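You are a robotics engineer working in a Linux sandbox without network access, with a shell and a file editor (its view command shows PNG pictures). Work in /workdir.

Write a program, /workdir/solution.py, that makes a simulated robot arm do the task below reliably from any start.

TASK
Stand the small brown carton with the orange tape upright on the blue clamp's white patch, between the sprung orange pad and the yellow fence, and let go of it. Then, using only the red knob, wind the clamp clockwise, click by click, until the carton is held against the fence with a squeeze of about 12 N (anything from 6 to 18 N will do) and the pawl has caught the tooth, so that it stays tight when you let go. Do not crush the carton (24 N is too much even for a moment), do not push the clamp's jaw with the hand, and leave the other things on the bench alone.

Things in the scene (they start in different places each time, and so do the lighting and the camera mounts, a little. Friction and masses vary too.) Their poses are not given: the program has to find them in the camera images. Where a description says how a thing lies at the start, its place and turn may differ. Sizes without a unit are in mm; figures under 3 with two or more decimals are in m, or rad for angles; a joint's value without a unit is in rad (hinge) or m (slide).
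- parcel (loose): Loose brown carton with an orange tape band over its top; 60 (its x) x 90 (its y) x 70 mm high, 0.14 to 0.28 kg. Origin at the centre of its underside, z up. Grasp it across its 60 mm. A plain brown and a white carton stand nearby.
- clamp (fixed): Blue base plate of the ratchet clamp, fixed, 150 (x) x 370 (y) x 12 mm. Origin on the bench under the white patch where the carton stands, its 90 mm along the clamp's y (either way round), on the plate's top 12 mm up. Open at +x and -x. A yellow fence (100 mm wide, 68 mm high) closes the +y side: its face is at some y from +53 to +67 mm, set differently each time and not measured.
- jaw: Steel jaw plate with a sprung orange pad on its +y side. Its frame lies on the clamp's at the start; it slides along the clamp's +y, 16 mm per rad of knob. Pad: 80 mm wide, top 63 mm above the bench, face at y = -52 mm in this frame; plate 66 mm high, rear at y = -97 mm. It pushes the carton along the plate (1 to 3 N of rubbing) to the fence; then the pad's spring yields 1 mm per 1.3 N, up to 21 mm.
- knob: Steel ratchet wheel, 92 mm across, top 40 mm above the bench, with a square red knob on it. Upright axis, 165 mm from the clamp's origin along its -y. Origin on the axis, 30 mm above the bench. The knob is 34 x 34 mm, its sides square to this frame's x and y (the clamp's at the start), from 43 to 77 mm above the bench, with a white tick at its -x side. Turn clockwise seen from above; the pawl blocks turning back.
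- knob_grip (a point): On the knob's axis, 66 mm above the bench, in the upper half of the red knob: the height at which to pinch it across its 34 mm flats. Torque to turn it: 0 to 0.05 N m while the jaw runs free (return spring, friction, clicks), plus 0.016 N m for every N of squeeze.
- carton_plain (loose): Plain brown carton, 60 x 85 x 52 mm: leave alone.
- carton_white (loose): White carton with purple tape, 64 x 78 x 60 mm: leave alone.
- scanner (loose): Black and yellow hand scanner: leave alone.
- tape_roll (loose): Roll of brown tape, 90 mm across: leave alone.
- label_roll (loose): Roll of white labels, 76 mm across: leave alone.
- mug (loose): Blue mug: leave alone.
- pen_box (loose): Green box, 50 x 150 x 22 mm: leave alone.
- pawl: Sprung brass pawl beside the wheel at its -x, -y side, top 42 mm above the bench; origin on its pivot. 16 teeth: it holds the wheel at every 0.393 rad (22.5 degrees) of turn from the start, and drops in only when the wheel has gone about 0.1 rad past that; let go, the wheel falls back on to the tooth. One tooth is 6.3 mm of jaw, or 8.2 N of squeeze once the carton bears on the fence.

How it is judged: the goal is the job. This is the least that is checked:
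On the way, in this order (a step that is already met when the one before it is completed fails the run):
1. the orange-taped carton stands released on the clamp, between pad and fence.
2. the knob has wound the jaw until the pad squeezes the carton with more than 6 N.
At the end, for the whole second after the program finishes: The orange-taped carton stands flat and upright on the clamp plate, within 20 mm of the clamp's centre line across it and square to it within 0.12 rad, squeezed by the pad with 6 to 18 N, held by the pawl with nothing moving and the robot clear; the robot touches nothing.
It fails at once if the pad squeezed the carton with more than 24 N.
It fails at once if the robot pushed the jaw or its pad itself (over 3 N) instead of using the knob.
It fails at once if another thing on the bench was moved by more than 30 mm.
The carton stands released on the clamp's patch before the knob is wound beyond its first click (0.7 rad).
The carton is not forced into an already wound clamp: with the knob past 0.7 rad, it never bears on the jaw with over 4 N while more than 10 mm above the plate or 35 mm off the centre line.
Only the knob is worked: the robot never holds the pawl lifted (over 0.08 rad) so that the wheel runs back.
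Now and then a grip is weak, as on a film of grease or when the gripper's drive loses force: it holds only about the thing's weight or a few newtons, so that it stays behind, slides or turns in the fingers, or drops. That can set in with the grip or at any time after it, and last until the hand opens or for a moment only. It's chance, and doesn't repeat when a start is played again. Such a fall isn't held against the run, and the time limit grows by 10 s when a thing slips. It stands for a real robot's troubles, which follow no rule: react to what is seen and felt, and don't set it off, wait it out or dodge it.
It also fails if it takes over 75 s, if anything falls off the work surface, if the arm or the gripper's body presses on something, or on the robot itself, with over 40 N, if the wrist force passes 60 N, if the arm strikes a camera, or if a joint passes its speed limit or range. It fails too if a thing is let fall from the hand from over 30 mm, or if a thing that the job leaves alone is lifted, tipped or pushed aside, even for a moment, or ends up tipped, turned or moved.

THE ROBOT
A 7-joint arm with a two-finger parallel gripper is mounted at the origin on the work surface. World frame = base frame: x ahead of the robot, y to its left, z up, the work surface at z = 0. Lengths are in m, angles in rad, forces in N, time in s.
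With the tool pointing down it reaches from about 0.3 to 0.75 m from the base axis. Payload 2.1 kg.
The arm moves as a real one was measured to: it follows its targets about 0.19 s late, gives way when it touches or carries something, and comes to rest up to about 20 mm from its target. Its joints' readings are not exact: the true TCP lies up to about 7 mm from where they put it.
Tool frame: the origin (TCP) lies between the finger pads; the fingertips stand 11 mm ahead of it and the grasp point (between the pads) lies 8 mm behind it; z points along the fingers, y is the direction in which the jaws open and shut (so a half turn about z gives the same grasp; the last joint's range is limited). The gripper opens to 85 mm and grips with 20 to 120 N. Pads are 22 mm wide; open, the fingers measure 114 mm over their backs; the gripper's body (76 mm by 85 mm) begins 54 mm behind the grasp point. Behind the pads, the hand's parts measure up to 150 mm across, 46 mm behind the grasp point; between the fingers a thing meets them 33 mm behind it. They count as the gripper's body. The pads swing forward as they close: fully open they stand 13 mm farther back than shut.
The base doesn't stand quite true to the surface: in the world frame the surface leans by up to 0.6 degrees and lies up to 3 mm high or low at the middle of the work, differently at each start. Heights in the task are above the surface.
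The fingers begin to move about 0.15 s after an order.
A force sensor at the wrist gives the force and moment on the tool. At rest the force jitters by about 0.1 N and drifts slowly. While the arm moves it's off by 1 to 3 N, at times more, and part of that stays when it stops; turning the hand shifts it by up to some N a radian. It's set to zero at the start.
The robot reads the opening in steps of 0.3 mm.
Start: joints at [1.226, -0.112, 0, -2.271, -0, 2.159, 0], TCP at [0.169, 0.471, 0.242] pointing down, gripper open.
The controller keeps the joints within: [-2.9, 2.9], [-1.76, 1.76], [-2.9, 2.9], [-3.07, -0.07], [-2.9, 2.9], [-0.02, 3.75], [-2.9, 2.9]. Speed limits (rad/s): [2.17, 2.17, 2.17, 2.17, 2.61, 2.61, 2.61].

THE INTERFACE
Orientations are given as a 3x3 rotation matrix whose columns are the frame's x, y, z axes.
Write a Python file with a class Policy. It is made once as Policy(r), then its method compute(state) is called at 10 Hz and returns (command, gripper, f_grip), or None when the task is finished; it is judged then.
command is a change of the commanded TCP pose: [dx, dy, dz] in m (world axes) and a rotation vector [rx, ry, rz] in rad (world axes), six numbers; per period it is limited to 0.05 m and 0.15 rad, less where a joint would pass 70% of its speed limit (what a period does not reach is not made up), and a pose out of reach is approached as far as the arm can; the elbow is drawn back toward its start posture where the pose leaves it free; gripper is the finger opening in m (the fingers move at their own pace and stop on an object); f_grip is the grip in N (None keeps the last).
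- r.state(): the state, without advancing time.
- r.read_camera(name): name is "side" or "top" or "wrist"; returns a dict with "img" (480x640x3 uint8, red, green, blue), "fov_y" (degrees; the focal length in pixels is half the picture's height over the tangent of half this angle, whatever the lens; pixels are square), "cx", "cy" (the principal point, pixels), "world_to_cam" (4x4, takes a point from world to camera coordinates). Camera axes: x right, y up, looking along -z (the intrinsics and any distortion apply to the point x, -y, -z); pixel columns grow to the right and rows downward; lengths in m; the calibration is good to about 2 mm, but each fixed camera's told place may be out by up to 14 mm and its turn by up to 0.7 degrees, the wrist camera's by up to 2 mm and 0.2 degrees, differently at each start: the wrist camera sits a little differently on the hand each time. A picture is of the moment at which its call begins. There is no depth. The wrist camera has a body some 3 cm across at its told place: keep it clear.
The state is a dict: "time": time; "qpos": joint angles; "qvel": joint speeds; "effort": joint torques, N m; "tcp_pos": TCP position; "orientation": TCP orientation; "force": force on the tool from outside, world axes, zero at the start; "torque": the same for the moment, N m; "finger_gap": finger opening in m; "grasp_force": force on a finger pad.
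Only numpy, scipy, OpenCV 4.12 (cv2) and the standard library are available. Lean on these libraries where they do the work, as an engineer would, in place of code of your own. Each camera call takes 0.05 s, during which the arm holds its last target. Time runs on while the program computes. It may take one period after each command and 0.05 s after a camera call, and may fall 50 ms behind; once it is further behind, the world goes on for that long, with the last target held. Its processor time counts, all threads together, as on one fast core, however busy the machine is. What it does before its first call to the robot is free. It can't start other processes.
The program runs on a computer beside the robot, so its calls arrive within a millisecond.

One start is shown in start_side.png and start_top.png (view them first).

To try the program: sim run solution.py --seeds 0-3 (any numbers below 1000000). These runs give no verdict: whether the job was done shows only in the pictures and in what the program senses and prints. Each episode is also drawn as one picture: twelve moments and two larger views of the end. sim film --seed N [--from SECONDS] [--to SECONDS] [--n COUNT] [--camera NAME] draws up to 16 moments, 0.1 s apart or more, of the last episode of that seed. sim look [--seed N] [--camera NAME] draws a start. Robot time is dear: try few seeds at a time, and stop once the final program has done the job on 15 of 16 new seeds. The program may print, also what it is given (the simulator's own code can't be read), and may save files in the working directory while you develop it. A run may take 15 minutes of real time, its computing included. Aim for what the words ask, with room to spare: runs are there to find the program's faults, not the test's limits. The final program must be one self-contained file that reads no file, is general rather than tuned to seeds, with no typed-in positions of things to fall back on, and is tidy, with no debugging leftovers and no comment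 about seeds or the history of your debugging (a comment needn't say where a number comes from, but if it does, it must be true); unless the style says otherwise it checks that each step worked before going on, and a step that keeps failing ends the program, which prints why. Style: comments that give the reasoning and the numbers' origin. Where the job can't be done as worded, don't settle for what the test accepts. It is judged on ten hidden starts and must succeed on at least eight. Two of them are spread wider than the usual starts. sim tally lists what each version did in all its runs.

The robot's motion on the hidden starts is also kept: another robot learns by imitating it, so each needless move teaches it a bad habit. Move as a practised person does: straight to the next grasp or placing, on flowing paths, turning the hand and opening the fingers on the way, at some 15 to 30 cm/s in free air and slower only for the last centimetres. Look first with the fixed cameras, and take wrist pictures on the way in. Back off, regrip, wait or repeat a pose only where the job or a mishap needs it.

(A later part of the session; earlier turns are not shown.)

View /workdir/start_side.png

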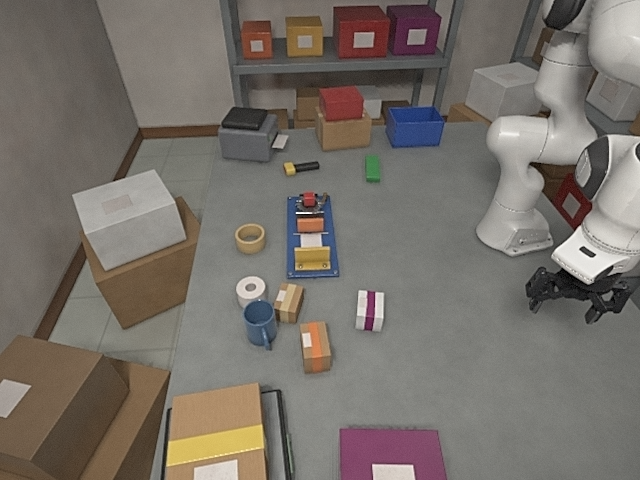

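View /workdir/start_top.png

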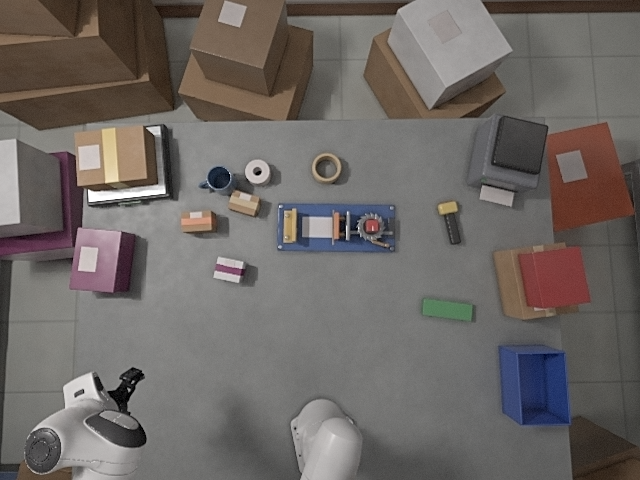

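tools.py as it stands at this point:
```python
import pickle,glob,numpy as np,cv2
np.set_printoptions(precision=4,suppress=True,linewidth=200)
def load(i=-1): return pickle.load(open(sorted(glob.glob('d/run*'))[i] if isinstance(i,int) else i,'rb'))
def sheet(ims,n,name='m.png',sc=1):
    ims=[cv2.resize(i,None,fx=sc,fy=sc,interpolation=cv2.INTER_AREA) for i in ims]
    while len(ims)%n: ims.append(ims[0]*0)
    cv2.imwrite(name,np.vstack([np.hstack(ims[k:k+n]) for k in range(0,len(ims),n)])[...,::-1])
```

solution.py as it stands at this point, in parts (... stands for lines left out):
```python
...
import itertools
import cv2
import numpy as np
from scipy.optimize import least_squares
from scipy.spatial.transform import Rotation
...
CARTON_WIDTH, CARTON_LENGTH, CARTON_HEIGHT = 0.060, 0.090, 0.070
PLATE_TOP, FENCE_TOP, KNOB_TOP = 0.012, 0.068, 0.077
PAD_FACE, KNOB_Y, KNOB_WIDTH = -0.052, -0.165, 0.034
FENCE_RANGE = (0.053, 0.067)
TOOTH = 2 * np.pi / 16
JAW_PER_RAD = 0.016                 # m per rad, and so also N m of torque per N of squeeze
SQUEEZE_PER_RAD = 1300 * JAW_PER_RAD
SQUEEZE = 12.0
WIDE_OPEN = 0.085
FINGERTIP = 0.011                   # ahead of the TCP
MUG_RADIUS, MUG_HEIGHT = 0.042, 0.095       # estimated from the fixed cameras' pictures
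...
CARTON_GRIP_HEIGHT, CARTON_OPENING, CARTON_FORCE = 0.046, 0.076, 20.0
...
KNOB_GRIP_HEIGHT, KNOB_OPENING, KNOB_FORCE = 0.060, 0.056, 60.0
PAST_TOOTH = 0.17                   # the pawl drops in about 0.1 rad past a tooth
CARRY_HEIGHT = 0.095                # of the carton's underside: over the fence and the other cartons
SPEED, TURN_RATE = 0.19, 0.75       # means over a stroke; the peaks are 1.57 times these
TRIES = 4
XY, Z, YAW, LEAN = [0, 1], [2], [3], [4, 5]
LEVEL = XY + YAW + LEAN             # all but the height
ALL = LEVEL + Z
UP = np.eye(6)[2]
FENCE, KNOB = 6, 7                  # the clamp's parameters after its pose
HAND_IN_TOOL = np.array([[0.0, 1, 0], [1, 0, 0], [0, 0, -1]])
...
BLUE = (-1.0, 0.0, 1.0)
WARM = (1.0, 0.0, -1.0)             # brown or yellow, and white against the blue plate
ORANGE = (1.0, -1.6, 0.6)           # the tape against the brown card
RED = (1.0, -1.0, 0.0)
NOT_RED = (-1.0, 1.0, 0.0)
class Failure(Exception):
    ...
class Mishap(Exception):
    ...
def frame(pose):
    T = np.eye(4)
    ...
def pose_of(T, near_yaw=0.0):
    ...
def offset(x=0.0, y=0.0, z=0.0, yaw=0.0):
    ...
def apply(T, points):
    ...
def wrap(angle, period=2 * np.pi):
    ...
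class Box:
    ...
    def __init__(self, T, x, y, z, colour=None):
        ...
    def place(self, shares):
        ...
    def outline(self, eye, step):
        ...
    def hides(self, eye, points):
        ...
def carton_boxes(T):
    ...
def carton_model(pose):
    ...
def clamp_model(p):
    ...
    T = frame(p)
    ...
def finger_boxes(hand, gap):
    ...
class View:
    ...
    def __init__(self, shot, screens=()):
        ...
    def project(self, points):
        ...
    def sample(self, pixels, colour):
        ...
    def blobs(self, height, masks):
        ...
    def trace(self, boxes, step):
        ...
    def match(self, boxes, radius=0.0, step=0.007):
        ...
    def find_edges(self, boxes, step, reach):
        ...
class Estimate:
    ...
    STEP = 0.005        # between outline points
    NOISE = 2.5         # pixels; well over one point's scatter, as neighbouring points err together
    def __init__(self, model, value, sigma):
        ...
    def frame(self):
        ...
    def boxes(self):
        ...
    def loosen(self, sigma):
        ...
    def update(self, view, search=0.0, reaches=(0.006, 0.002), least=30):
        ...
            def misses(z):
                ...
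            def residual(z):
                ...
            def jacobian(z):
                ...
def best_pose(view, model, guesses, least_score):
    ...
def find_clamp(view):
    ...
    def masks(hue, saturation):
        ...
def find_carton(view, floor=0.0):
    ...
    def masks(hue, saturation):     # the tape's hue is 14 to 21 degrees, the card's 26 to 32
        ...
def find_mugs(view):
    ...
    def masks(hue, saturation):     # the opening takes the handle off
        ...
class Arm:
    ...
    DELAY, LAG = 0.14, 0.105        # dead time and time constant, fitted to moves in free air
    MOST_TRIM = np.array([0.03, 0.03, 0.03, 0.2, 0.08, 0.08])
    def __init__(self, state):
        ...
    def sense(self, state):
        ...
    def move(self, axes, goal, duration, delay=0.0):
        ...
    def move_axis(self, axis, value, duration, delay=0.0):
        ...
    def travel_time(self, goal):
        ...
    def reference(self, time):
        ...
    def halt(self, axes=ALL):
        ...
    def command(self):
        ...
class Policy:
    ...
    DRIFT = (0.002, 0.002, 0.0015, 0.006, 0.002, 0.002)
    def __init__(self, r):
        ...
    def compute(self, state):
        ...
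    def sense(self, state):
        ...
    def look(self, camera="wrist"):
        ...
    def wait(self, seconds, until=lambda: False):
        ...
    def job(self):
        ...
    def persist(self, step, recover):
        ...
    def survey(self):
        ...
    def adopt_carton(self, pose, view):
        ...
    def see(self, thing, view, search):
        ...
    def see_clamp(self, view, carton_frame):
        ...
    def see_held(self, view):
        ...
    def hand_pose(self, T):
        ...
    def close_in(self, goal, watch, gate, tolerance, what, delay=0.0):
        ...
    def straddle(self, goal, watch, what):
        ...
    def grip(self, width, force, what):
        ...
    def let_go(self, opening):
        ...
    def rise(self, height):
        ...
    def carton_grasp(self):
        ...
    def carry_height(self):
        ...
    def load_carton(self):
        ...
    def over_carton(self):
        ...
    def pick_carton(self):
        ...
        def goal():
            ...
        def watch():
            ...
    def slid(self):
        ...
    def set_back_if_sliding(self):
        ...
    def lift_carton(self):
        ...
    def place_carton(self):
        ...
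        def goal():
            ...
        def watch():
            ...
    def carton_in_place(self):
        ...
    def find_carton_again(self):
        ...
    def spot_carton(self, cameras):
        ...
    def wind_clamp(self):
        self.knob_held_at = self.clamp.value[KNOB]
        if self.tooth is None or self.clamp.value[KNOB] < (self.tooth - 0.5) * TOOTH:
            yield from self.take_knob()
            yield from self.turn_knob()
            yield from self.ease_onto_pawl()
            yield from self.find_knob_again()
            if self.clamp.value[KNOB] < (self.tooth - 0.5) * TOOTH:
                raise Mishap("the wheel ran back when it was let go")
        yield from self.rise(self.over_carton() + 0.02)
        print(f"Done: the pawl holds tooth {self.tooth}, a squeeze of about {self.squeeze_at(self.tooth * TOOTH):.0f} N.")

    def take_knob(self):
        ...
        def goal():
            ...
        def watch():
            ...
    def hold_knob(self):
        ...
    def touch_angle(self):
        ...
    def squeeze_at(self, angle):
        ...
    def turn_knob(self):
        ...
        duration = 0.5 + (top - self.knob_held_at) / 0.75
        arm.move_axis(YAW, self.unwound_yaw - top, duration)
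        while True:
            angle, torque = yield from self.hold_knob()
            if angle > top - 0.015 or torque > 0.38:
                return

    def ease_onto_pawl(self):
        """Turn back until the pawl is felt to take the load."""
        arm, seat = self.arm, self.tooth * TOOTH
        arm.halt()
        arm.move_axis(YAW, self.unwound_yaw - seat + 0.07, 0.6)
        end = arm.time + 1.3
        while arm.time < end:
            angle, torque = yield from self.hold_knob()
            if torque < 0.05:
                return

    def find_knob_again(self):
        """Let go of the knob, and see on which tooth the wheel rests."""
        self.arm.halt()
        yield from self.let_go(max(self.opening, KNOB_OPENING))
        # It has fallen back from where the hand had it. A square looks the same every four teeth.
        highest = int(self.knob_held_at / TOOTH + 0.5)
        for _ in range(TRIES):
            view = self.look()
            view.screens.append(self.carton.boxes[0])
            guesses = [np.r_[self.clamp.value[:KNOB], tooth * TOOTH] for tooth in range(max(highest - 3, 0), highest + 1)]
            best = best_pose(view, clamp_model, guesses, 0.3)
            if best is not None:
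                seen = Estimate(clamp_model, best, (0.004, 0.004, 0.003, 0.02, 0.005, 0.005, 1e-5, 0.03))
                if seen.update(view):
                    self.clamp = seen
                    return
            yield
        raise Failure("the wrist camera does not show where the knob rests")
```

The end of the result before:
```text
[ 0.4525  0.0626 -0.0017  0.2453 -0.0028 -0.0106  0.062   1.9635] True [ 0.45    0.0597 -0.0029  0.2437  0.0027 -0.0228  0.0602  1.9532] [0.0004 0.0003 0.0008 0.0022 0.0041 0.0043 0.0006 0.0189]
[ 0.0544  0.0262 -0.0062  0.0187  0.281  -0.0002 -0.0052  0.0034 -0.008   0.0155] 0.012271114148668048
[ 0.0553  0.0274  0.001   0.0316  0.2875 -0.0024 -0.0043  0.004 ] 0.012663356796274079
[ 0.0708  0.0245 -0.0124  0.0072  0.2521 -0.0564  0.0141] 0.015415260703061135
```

```bash
cd /workdir; cat > ba.py <<'E'
from tools import *
from solution import *
import scipy.sparse as sp, sys
names=['plate0','plate1','patch_w','patch_e','fthick','pthick','pbot','knobw','k1','fs','bias','platez0']
g0=np.array([-243.5,126.5,32.7,49,11,11.6,17,16.7,0,0,0,0.])
def model(pose,f,ang,g):
    T=frame(pose);knob=T@offset(y=KNOB_Y,yaw=-ang);j=16*ang;pad=min(j-52,f-90)
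    return [Box(T,(-75,75),(g[0],g[1]),(g[11],12),BLUE),Box(T,(-g[2],g[2]),(-49,g[3]),(12,12.3),WARM),Box(T,(-55,55),(-55,-47),(12,13)),
      Box(T,(-50,50),(f,f+g[4]),(12,68),WARM),Box(T,(-45,45),(f+11,f+38),(12,18)),Box(T,(-40,40),(pad-g[5],pad),(g[6],63),RED),Box(T,(-45,45),(j-97,j-89),(12,66)),Box(knob,(-g[7],g[7]),(-g[7],g[7]),(43,77),RED)]
obs=[];F0=[]
L=load(0);e=Estimate(clamp_model,[.46,.066,0,.243,0,0,.062,0],[.003,.003,.003,.01,.01,.01,1e-4,1e-4])
for n,s,c in [x for x in L['shots'] if x[0]=='wrist'][10:]:
    v=View(c,finger_boxes(Arm(s).frame,s['finger_gap']));e.loosen([.003,.003,.003,.01,.005,.005]);e.update(v)
    obs.append((v,0,e.value.copy(),c))
F0.append(62.)
for k in range(1,len(glob.glob('d/run*'))):
    L=load(k);last={}
    for i,n,ok,val,sg,b in L['fits']:
        if n!='clamp': last=b;continue
        if not ok or val[7]>.1 or i%2: continue
        _,s,c=L['shots'][i];T,lo,hi,_=last[0]
        v=View(c,finger_boxes(Arm(s).frame,s['finger_gap'])+[Box(T,*(np.c_[lo,hi]*1000))]);obs.append((v,0 if k==1 else len(F0),val,c));fv=val[6]
    if k>1:F0.append(fv*1000)
ED=[v.find_edges(model(p,F0[r],0,g0),.004,.002)[0] for v,r,p,c in obs]
ng,nf=len(g0),len(F0)
def one(j,x):
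    v,r,p,c=obs[j];g=x[:ng];B=model(x[ng+nf+6*j:][:6],x[ng+r],0,g);C=np.array([c['cx'],c['cy']]);o=[]
    for i,sh,px,nm in ED[j]:
        u=(v.project(B[i].place(sh))-C)/v.focal;u=u*(1+g[9]+g[8]*(u**2).sum(1,keepdims=True))
        o.append(((u*v.focal+C-px)*nm).sum(1)-g[10])
    return o
def res(x): return np.concatenate([np.concatenate(one(j,x)) for j in range(len(obs))])
x0=np.r_[g0,F0,np.concatenate([o[2][:6] for o in obs])]
cnt=[sum(len(e[1]) for e in E) for E in ED]
def solve(free):
    x=x0.copy();idx=free+list(range(ng,ng+nf))
    for it in range(6):
        r=res(x);J=np.zeros((len(r),len(x)))
        for i in idx: d=x.copy();d[i]+=1e-4;J[:,i]=(res(d)-r)/1e-4
        for a in range(6):
            d=x.copy();d[ng+nf+a::6]+=1e-6;col=(res(d)-r)/1e-6;o=0
            for j,n in enumerate(cnt): J[o:o+n,ng+nf+6*j+a]=col[o:o+n];o+=n
        w=1/(1+(r/.7)**2);P=np.r_[[1e-3]*(ng+nf),np.tile([1e3,1e3,1e3,1e2,1e3,1e3],len(obs))]
        x-=np.linalg.solve(J.T@(J*w[:,None])+np.diag(P),J.T@(w*r)+P*(x-x0))
    r=res(x);print(dict(zip(names,x[:ng].round(3).tolist())),'fence',x[ng:ng+nf],'cost',np.mean(np.log1p((r/.7)**2)))
    print('   leans',x[ng+nf:].reshape(-1,6)[:13,5])
print(len(obs),F0)
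solve([0,1,2,3,4,5,6,7,10,11]);solve(list(range(ng)))
E
time python3 ba.py
```

```text
51 [62.0, np.float64(65.6624409570757), np.float64(60.75375493425442)]
{'plate0': -246.032, 'plate1': 128.35, 'patch_w': 32.417, 'patch_e': 50.241, 'fthick': 10.097, 'pthick': 10.898, 'pbot': 16.784, 'knobw': 16.262, 'k1': 0.0, 'fs': 0.0, 'bias': -0.978, 'platez0': -8.336} fence [64.3741 67.9766 62.6645] cost 0.44440468484874
   leans [ 0.0133 -0.0088 -0.0099 -0.0137 -0.02   -0.0198 -0.0167 -0.0157 -0.0169 -0.0158 -0.0085 -0.0063 -0.0186]
{'plate0': -246.02, 'plate1': 128.538, 'patch_w': 32.354, 'patch_e': 50.186, 'fthick': 9.777, 'pthick': 10.672, 'pbot': 16.381, 'knobw': 16.107, 'k1': -0.012, 'fs': -0.017, 'bias': -1.105, 'platez0': -7.381} fence [64.4583 68.0741 62.7481] cost 0.4303323531187269
   leans [ 0.0051 -0.0143 -0.0152 -0.0155 -0.021  -0.0207 -0.0169 -0.0153 -0.0157 -0.0131 -0.0094 -0.0059 -0.0194]

real	0m9.117s
user	0m12.066s
sys	0m1.580s
```

```bash
cd /workdir; python3 - <<'E'
s=open('ba.py').read()
s=s.replace("ng,nf=len","""def sharp(v,E):
    out=[]
    for i,sh,px,nm in E:
        if not len(px): continue
        o=np.arange(-4,4.01,.5);Y=v.sample(px[:,None]+o[:,None]*nm[:,None],(.3,.59,.11))
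        g=abs(Y[:,2:]-Y[:,:-2]);o=o[1:-1];k=g.argmax(1);m=g.max(1);ok=(m>6)&(abs(o[k])<2.6)
        w=np.maximum(g-.6*m[:,None],0)*(abs(o-o[k,None])<=2);d=(w[ok]@o)/w[ok].sum(1)
        out.append((i,sh[ok],px[ok]+d[:,None]*nm[ok],nm[ok]));D.setdefault(i,[]).extend(np.c_[d,nm[ok]])
    return out
D={}
ED=[sharp(o[0],E) for o,E in zip(obs,ED)]
for i,d in D.items(): d=np.array(d);print(i,len(d),np.linalg.lstsq(np.c_[np.ones(len(d)),d[:,1:]],d[:,0],rcond=None)[0])
ng,nf=len""")
s+="solve([0,1,2,3,4,5,6,7]);solve([0,1,2,3,4,5,6,7,8,9])"
open('ba2.py','w').write(s)
E
python3 ba2.py
```

```text
0 1602 [-0.4146  0.0795  0.0182]
1 1090 [-0.1638  0.0734 -0.1058]
3 766 [-0.0897  0.4177  0.0637]
5 1487 [0.0539 0.2796 0.0306]
7 378 [ 0.5312 -0.2122 -0.1098]
51 [62.0, np.float64(65.6624409570757), np.float64(60.75375493425442)]
{'plate0': -246.296, 'plate1': 128.526, 'patch_w': 32.309, 'patch_e': 50.515, 'fthick': 10.146, 'pthick': 11.088, 'pbot': 17.393, 'knobw': 16.453, 'k1': 0.0, 'fs': 0.0, 'bias': -1.201, 'platez0': -1.676} fence [64.925  68.4644 63.6495] cost 0.537270218260335
   leans [ 0.0035 -0.0102 -0.0089 -0.0096 -0.0188 -0.0168 -0.0108 -0.012  -0.0156 -0.0109 -0.0045  0.0004 -0.0175]
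{'plate0': -246.28, 'plate1': 129.071, 'patch_w': 32.195, 'patch_e': 50.5, 'fthick': 9.667, 'pthick': 10.715, 'pbot': 16.669, 'knobw': 16.191, 'k1': -0.018, 'fs': -0.025, 'bias': -1.587, 'platez0': -1.188} fence [65.4306 68.8538 64.0639] cost 0.5095390459821135
   leans [-0.0046 -0.0155 -0.0143 -0.0108 -0.0183 -0.0159 -0.01   -0.0097 -0.0128 -0.0051 -0.006   0.0011 -0.0175]
{'plate0': -246.09, 'plate1': 127.259, 'patch_w': 32.663, 'patch_e': 49.854, 'fthick': 11.143, 'pthick': 11.773, 'pbot': 16.123, 'knobw': 16.689, 'k1': 0.0, 'fs': 0.0, 'bias': 0.0, 'platez0': 0.0} fence [62.7474 66.3933 61.6979] cost 0.5532245920275102
   leans [-0.0036 -0.0107 -0.0098 -0.0097 -0.0195 -0.0168 -0.0092 -0.0094 -0.0136 -0.0104 -0.006  -0.0023 -0.0161]
{'plate0': -246.044, 'plate1': 127.329, 'patch_w': 32.658, 'patch_e': 49.678, 'fthick': 11.046, 'pthick': 11.645, 'pbot': 15.402, 'knobw': 16.549, 'k1': -0.018, 'fs': -0.018, 'bias': 0.0, 'platez0': 0.0} fence [62.5912 66.1555 61.5044] cost 0.5335371116818162
   leans [-0.0109 -0.0143 -0.0133 -0.0104 -0.0182 -0.0152 -0.0073 -0.0066 -0.0104 -0.0061 -0.0058 -0.0017 -0.0158]
```

```bash
cd /workdir; python3 - <<'E'
s=open('solution.py').read()
a=s.index("    def ease_onto_pawl"); b=s.index("    def find_knob_again")
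s=s[:a]+s[b:]
s=s.replace("            yield from self.ease_onto_pawl()\n","")
open('solution.py','w').write(s)
E
cat > after.py <<'E'

_job=Policy.job
def _job2(self):
    yield from _job(self)
    a=self.arm
    a.move_axis(Z,.125,.5)
    g=self.hand_pose(self.clamp.frame@offset(y=.025,z=.125)); g[3]=self.clamp.value[3]
    a.move(ALL,g,2.6)
    yield from self.wait(3.0)
    self.look()
Policy.job=_job2
E
cat solution.py after.py rec.py > t.py; sim run t.py --seeds 9-11
```

```text
seed 9: ran (20.12 s, 0.17 s of it while the program computed)
  peaks (forces smoothed over 0.04 s; joint_speed as a share of its limit): {'wrist_N': 12.97, 'joint_speed': 0.5}
  printed:
    fence 0.06835371468988297 touch 1.8124999999999998 gc 0.00027423812605131365
    Done: the pawl holds tooth 6, a squeeze of about 11 N.
    d/run_1799218577215_7d91.pkl
seed 10: ran (20.12 s, 0.33 s of it while the program computed)
  peaks (forces smoothed over 0.04 s; joint_speed as a share of its limit): {'wrist_N': 13.8, 'joint_speed': 0.63}
  printed:
    fence 0.0578501241612872 touch 1.24063276008045 gc 0.0022694761784170727
    Done: the pawl holds tooth 5, a squeeze of about 15 N.
    d/run_1799218577215_da2b.pkl
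seed 11: ran (19.83 s, 0.28 s of it while the program computed)
  peaks (forces smoothed over 0.04 s; joint_speed as a share of its limit): {'wrist_N': 12.69, 'joint_speed': 0.47}
  printed:
    fence 0.06682710281142032 touch 1.8016939257137696 gc 0.000333483427423503
    Done: the pawl holds tooth 6, a squeeze of about 12 N.
    d/run_1799218577215_3a6b.pkl
seed 9 drawn, picture: /workdir/pics/film_10_9.png
seed 10 drawn, picture: /workdir/pics/film_10_10.png
seed 11 drawn, picture: /workdir/pics/film_10_11.png
3 run
```

```bash
cd /workdir; cat > chk2.py <<'E'
from tools import *
from solution import *
ims=[]
def rect(c,T,z,res=.0002):
    A=T@np.array([[res,0,-.06],[0,-res,.0],[0,0,z],[0,0,1]])
    return cv2.warpPerspective(c['img'],View(c).P@A,(600,550),flags=cv2.INTER_CUBIC|cv2.WARP_INVERSE_MAP)
for k in sorted(glob.glob('d/run*'))[-3:]:
  L=load(k);cl=[(i,v) for i,n,ok,v,sg,b in L['fits'] if n=='clamp' and ok]
  print(k,' '.join('%.1f'%(v[6]*1000) for i,v in cl))
  f=cl[-1][1].copy();th=round(f[7]/TOOTH)*TOOTH;f[7]=th
  n,s,c=L['shots'][-1];v=View(c,finger_boxes(Arm(s).frame,s['finger_gap'])+carton_boxes(frame(f)@offset(y=f[6]-.045,z=.012))[:1])
  e=Estimate(clamp_model,f,(.006,.006,.003,.02,.01,.01,1e-5,1e-4));e.update(v,.012)
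  i0,v0=min(cl,key=lambda a:abs(apply(np.linalg.inv(frame(a[1])),View(L['shots'][a[0]][2]).eye)[1]+.085))
  for cc,T in((L['shots'][i0][2],frame(v0)),(c,e.frame@offset(y=.016*th))):
    im=rect(cc,T,.0645);ims.append(im)
    p=im[:,260:340].astype(float).mean(1);g=np.linalg.norm(p[4:]-p[:-4],axis=1)
    from scipy.signal import find_peaks
    print('   eye',apply(np.linalg.inv(T),View(cc).eye),[(round(-(j+2)*.2,1),int(g[j])) for j in find_peaks(g,height=14,distance=6)[0]])
  print('  predicted compression',16*th-(f[6]*1000-38))
sheet(ims[::2]+ims[1::2],3)
E
python3 chk2.py
```

View /workdir/m.png

```text
d/run_1799218577215_3a6b.pkl 67.6 67.0 66.7 66.7 66.7 66.6 66.6 66.6 66.6 66.6 66.6 66.7 66.7 66.7 66.8 66.8 66.8 66.8 66.8 66.8 66.8 66.8 66.8 66.8 66.8
   eye [-0.0022 -0.0869  0.2867] [(np.float64(-1.0), 21), (np.float64(-33.8), 67), (np.float64(-39.2), 18), (np.float64(-52.8), 27), (np.float64(-64.6), 24), (np.float64(-68.8), 42), (np.float64(-87.6), 61), (np.float64(-97.0), 57)]
   eye [-0.0117 -0.0895  0.2542] [(np.float64(-58.6), 15), (np.float64(-61.4), 28), (np.float64(-62.6), 35), (np.float64(-67.6), 15), (np.float64(-73.4), 24), (np.float64(-75.4), 46), (np.float64(-78.6), 16), (np.float64(-82.6), 23), (np.float64(-85.4), 50), (np.float64(-86.6), 61), (np.float64(-88.6), 74), (np.float64(-96.2), 94)]
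  predicted compression 8.8720090316572
d/run_1799218577215_7d91.pkl 68.2 68.1 68.1 68.0 68.0 68.1 68.1 68.1 68.1 68.1 68.1 68.1 68.1 68.1 68.2 68.2 68.3 68.3 68.4 68.4 68.4 68.4 68.4 68.4 68.4
   eye [ 0.0009 -0.0811  0.2052] [(np.float64(-35.6), 33), (np.float64(-52.2), 47), (np.float64(-54.0), 18), (np.float64(-61.8), 15), (np.float64(-63.0), 42), (np.float64(-64.6), 27), (np.float64(-68.4), 54), (np.float64(-73.0), 17), (np.float64(-81.8), 16), (np.float64(-86.6), 21), (np.float64(-88.8), 109), (np.float64(-96.6), 74), (np.float64(-97.8), 31), (np.float64(-100.8), 128)]
   eye [-0.0124 -0.0827  0.2539] [(np.float64(-56.2), 35), (np.float64(-58.4), 16), (np.float64(-71.6), 21), (np.float64(-74.2), 46), (np.float64(-77.6), 14), (np.float64(-79.2), 15), (np.float64(-80.4), 19), (np.float64(-83.2), 25), (np.float64(-86.4), 127), (np.float64(-87.6), 53), (np.float64(-94.4), 68)]
  predicted compression 7.345397153194554
d/run_1799218577215_da2b.pkl 57.3 57.2 57.3 57.4 57.7 57.7 57.7 57.7 57.7 57.7 57.7 57.8 57.8 57.8 57.8 57.8 57.8 57.8 57.8 57.8 57.9 57.9 57.9 57.9 57.9 57.9 57.9 57.9 57.9 57.9
   eye [ 0.001  -0.0912  0.2253] [(np.float64(-34.4), 40), (np.float64(-52.2), 33), (np.float64(-63.0), 48), (np.float64(-64.4), 40), (np.float64(-70.2), 53), (np.float64(-87.4), 65), (np.float64(-88.8), 112), (np.float64(-92.4), 16), (np.float64(-96.2), 140), (np.float64(-97.6), 47)]
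   eye [-0.0155 -0.0794  0.2542] [(np.float64(-62.4), 49), (np.float64(-69.8), 54), (np.float64(-72.6), 17), (np.float64(-74.6), 42), (np.float64(-75.8), 45), (np.float64(-77.0), 110), (np.float64(-78.2), 33), (np.float64(-80.6), 29), (np.float64(-83.8), 91), (np.float64(-86.2), 91), (np.float64(-88.4), 14), (np.float64(-89.8), 17), (np.float64(-93.8), 136)]
  predicted compression 11.56580929557812
```

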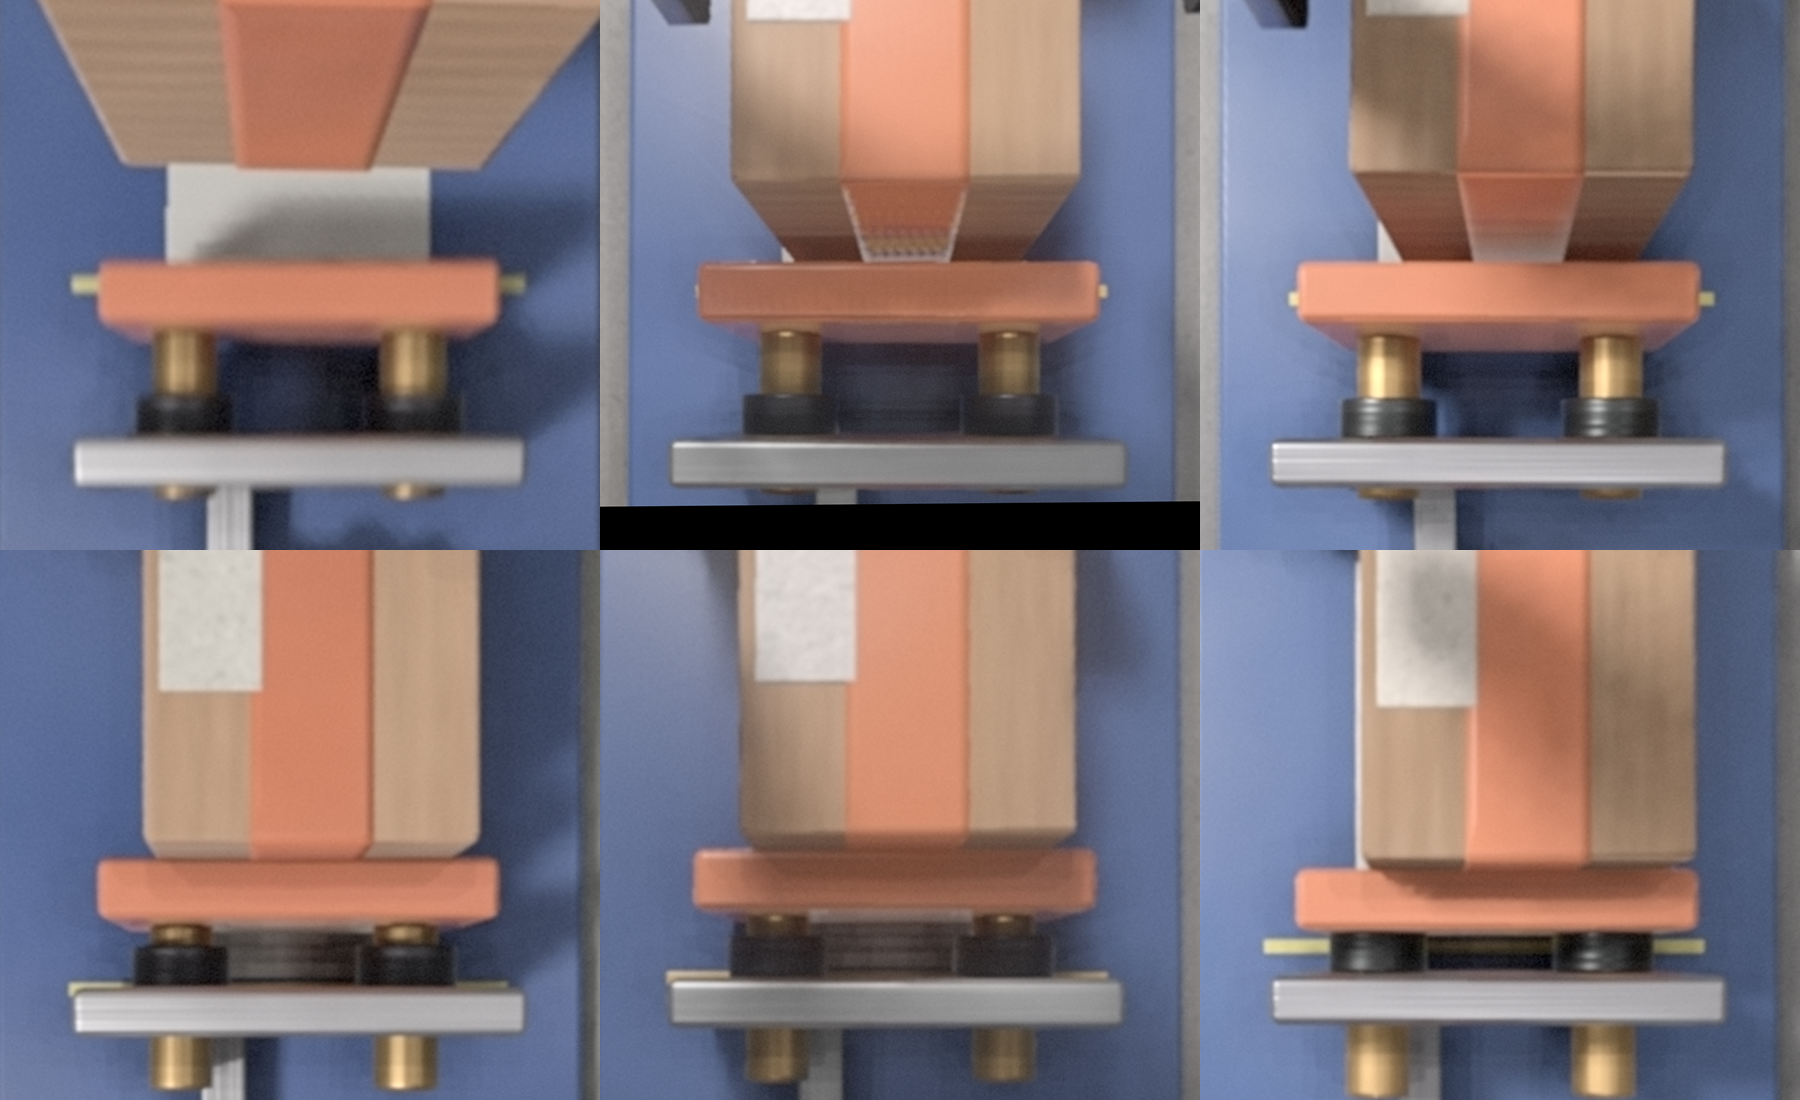

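```bash
cd /workdir; cat > chk3.py <<'E'
from tools import *
from solution import *
ims=[]
for k,true in zip(sorted(glob.glob('d/run*'))[-3:],(65.85,65.7,55.0)):
  L=load(k);cl=[(i,v) for i,n,ok,v,sg,b in L['fits'] if n=='clamp' and ok]
  for i,v in cl[:5]:
    c=L['shots'][i][2];im=c['img'].copy();V=View(c);print(v,apply(np.linalg.inv(frame(v)),V.eye))
    for _,_,px,_,_ in V.trace(clamp_model(v),.004):
        for q in px: cv2.circle(im,tuple(np.round(q).astype(int)),0,(255,0,0),-1)
    ims.append(im[:360])
  touch=(true-38)/16;o=[]
  for s,_,t,d in L['steps']:
    if d['ph'].startswith('turn'):
      R=s['orientation']@HAND_IN_TOOL;th=d['uy']-pose_of(np.block([[R,np.zeros((3,1))],[np.zeros((1,3)),1]]),d['pose'][3])[3];tw=s['torque']@R[:,2]-d['it']
      o.append('%.2f:%d'%(th,1000*(tw-max(0,th-touch)*.333)))
  print(touch,*o)
sheet([ims[j] for j in (0,5,10,1,6,11,2,7,12,3,8,13,4,9,14)],3)
E
python3 chk3.py
```

View /workdir/m.png

```text
[ 0.5845 -0.0268 -0.0018 -0.2211 -0.002  -0.0016  0.0676  0.    ] [-0.0217  0.1022  0.2964]
[ 0.5834 -0.0275 -0.0024 -0.2225 -0.0054 -0.005   0.067   0.    ] [-0.0149  0.0558  0.2984]
[ 0.5826 -0.0271 -0.0029 -0.2224 -0.0079 -0.0101  0.0667  0.    ] [-0.0095  0.0091  0.2998]
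[ 0.5812 -0.0295 -0.0033 -0.2231 -0.0093 -0.012   0.0667 -0.0003] [-0.0052 -0.029   0.2986]
[ 0.5806 -0.0283 -0.004  -0.2236 -0.0101 -0.0146  0.0667 -0.0003] [-0.0021 -0.063   0.2935]
1.7406249999999996
[ 0.625  -0.023   0.0001  0.1484 -0.0027  0.0004  0.0682  0.    ] [0.0167 0.0967 0.2685]
[ 0.6242 -0.0235 -0.0002  0.1517 -0.0057 -0.0042  0.0681  0.    ] [0.0105 0.0507 0.2691]
[ 0.6234 -0.0242 -0.0003  0.1523 -0.0058 -0.0048  0.0681  0.    ] [0.0044 0.0103 0.2691]
[ 0.6224 -0.0241 -0.0003  0.1537 -0.0065 -0.0077  0.068   0.0002] [-0.0013 -0.0258  0.2691]
[ 0.6216 -0.0233 -0.0005  0.1527 -0.0062 -0.0089  0.068   0.0002] [-0.0071 -0.0541  0.269 ]
1.7312500000000002
[ 0.6325  0.0554  0.001  -0.1571  0.0001  0.0005  0.0573  0.    ] [-0.0846  0.0755  0.2511]
[ 0.6327  0.0549  0.0012 -0.1572 -0.0001  0.0012  0.0572  0.    ] [-0.0852  0.0694  0.2644]
[ 0.6324  0.0535  0.003  -0.1574  0.0002  0.0002  0.0573  0.    ] [-0.0753  0.0368  0.2681]
[ 0.6324  0.0518  0.0027 -0.1567 -0.0025 -0.009   0.0574 -0.    ] [-0.0505 -0.0107  0.2713]
[ 0.6316  0.0493  0.0028 -0.1542 -0.0073 -0.0091  0.0577 -0.0004] [-0.0334 -0.0389  0.2705]
1.0625
```

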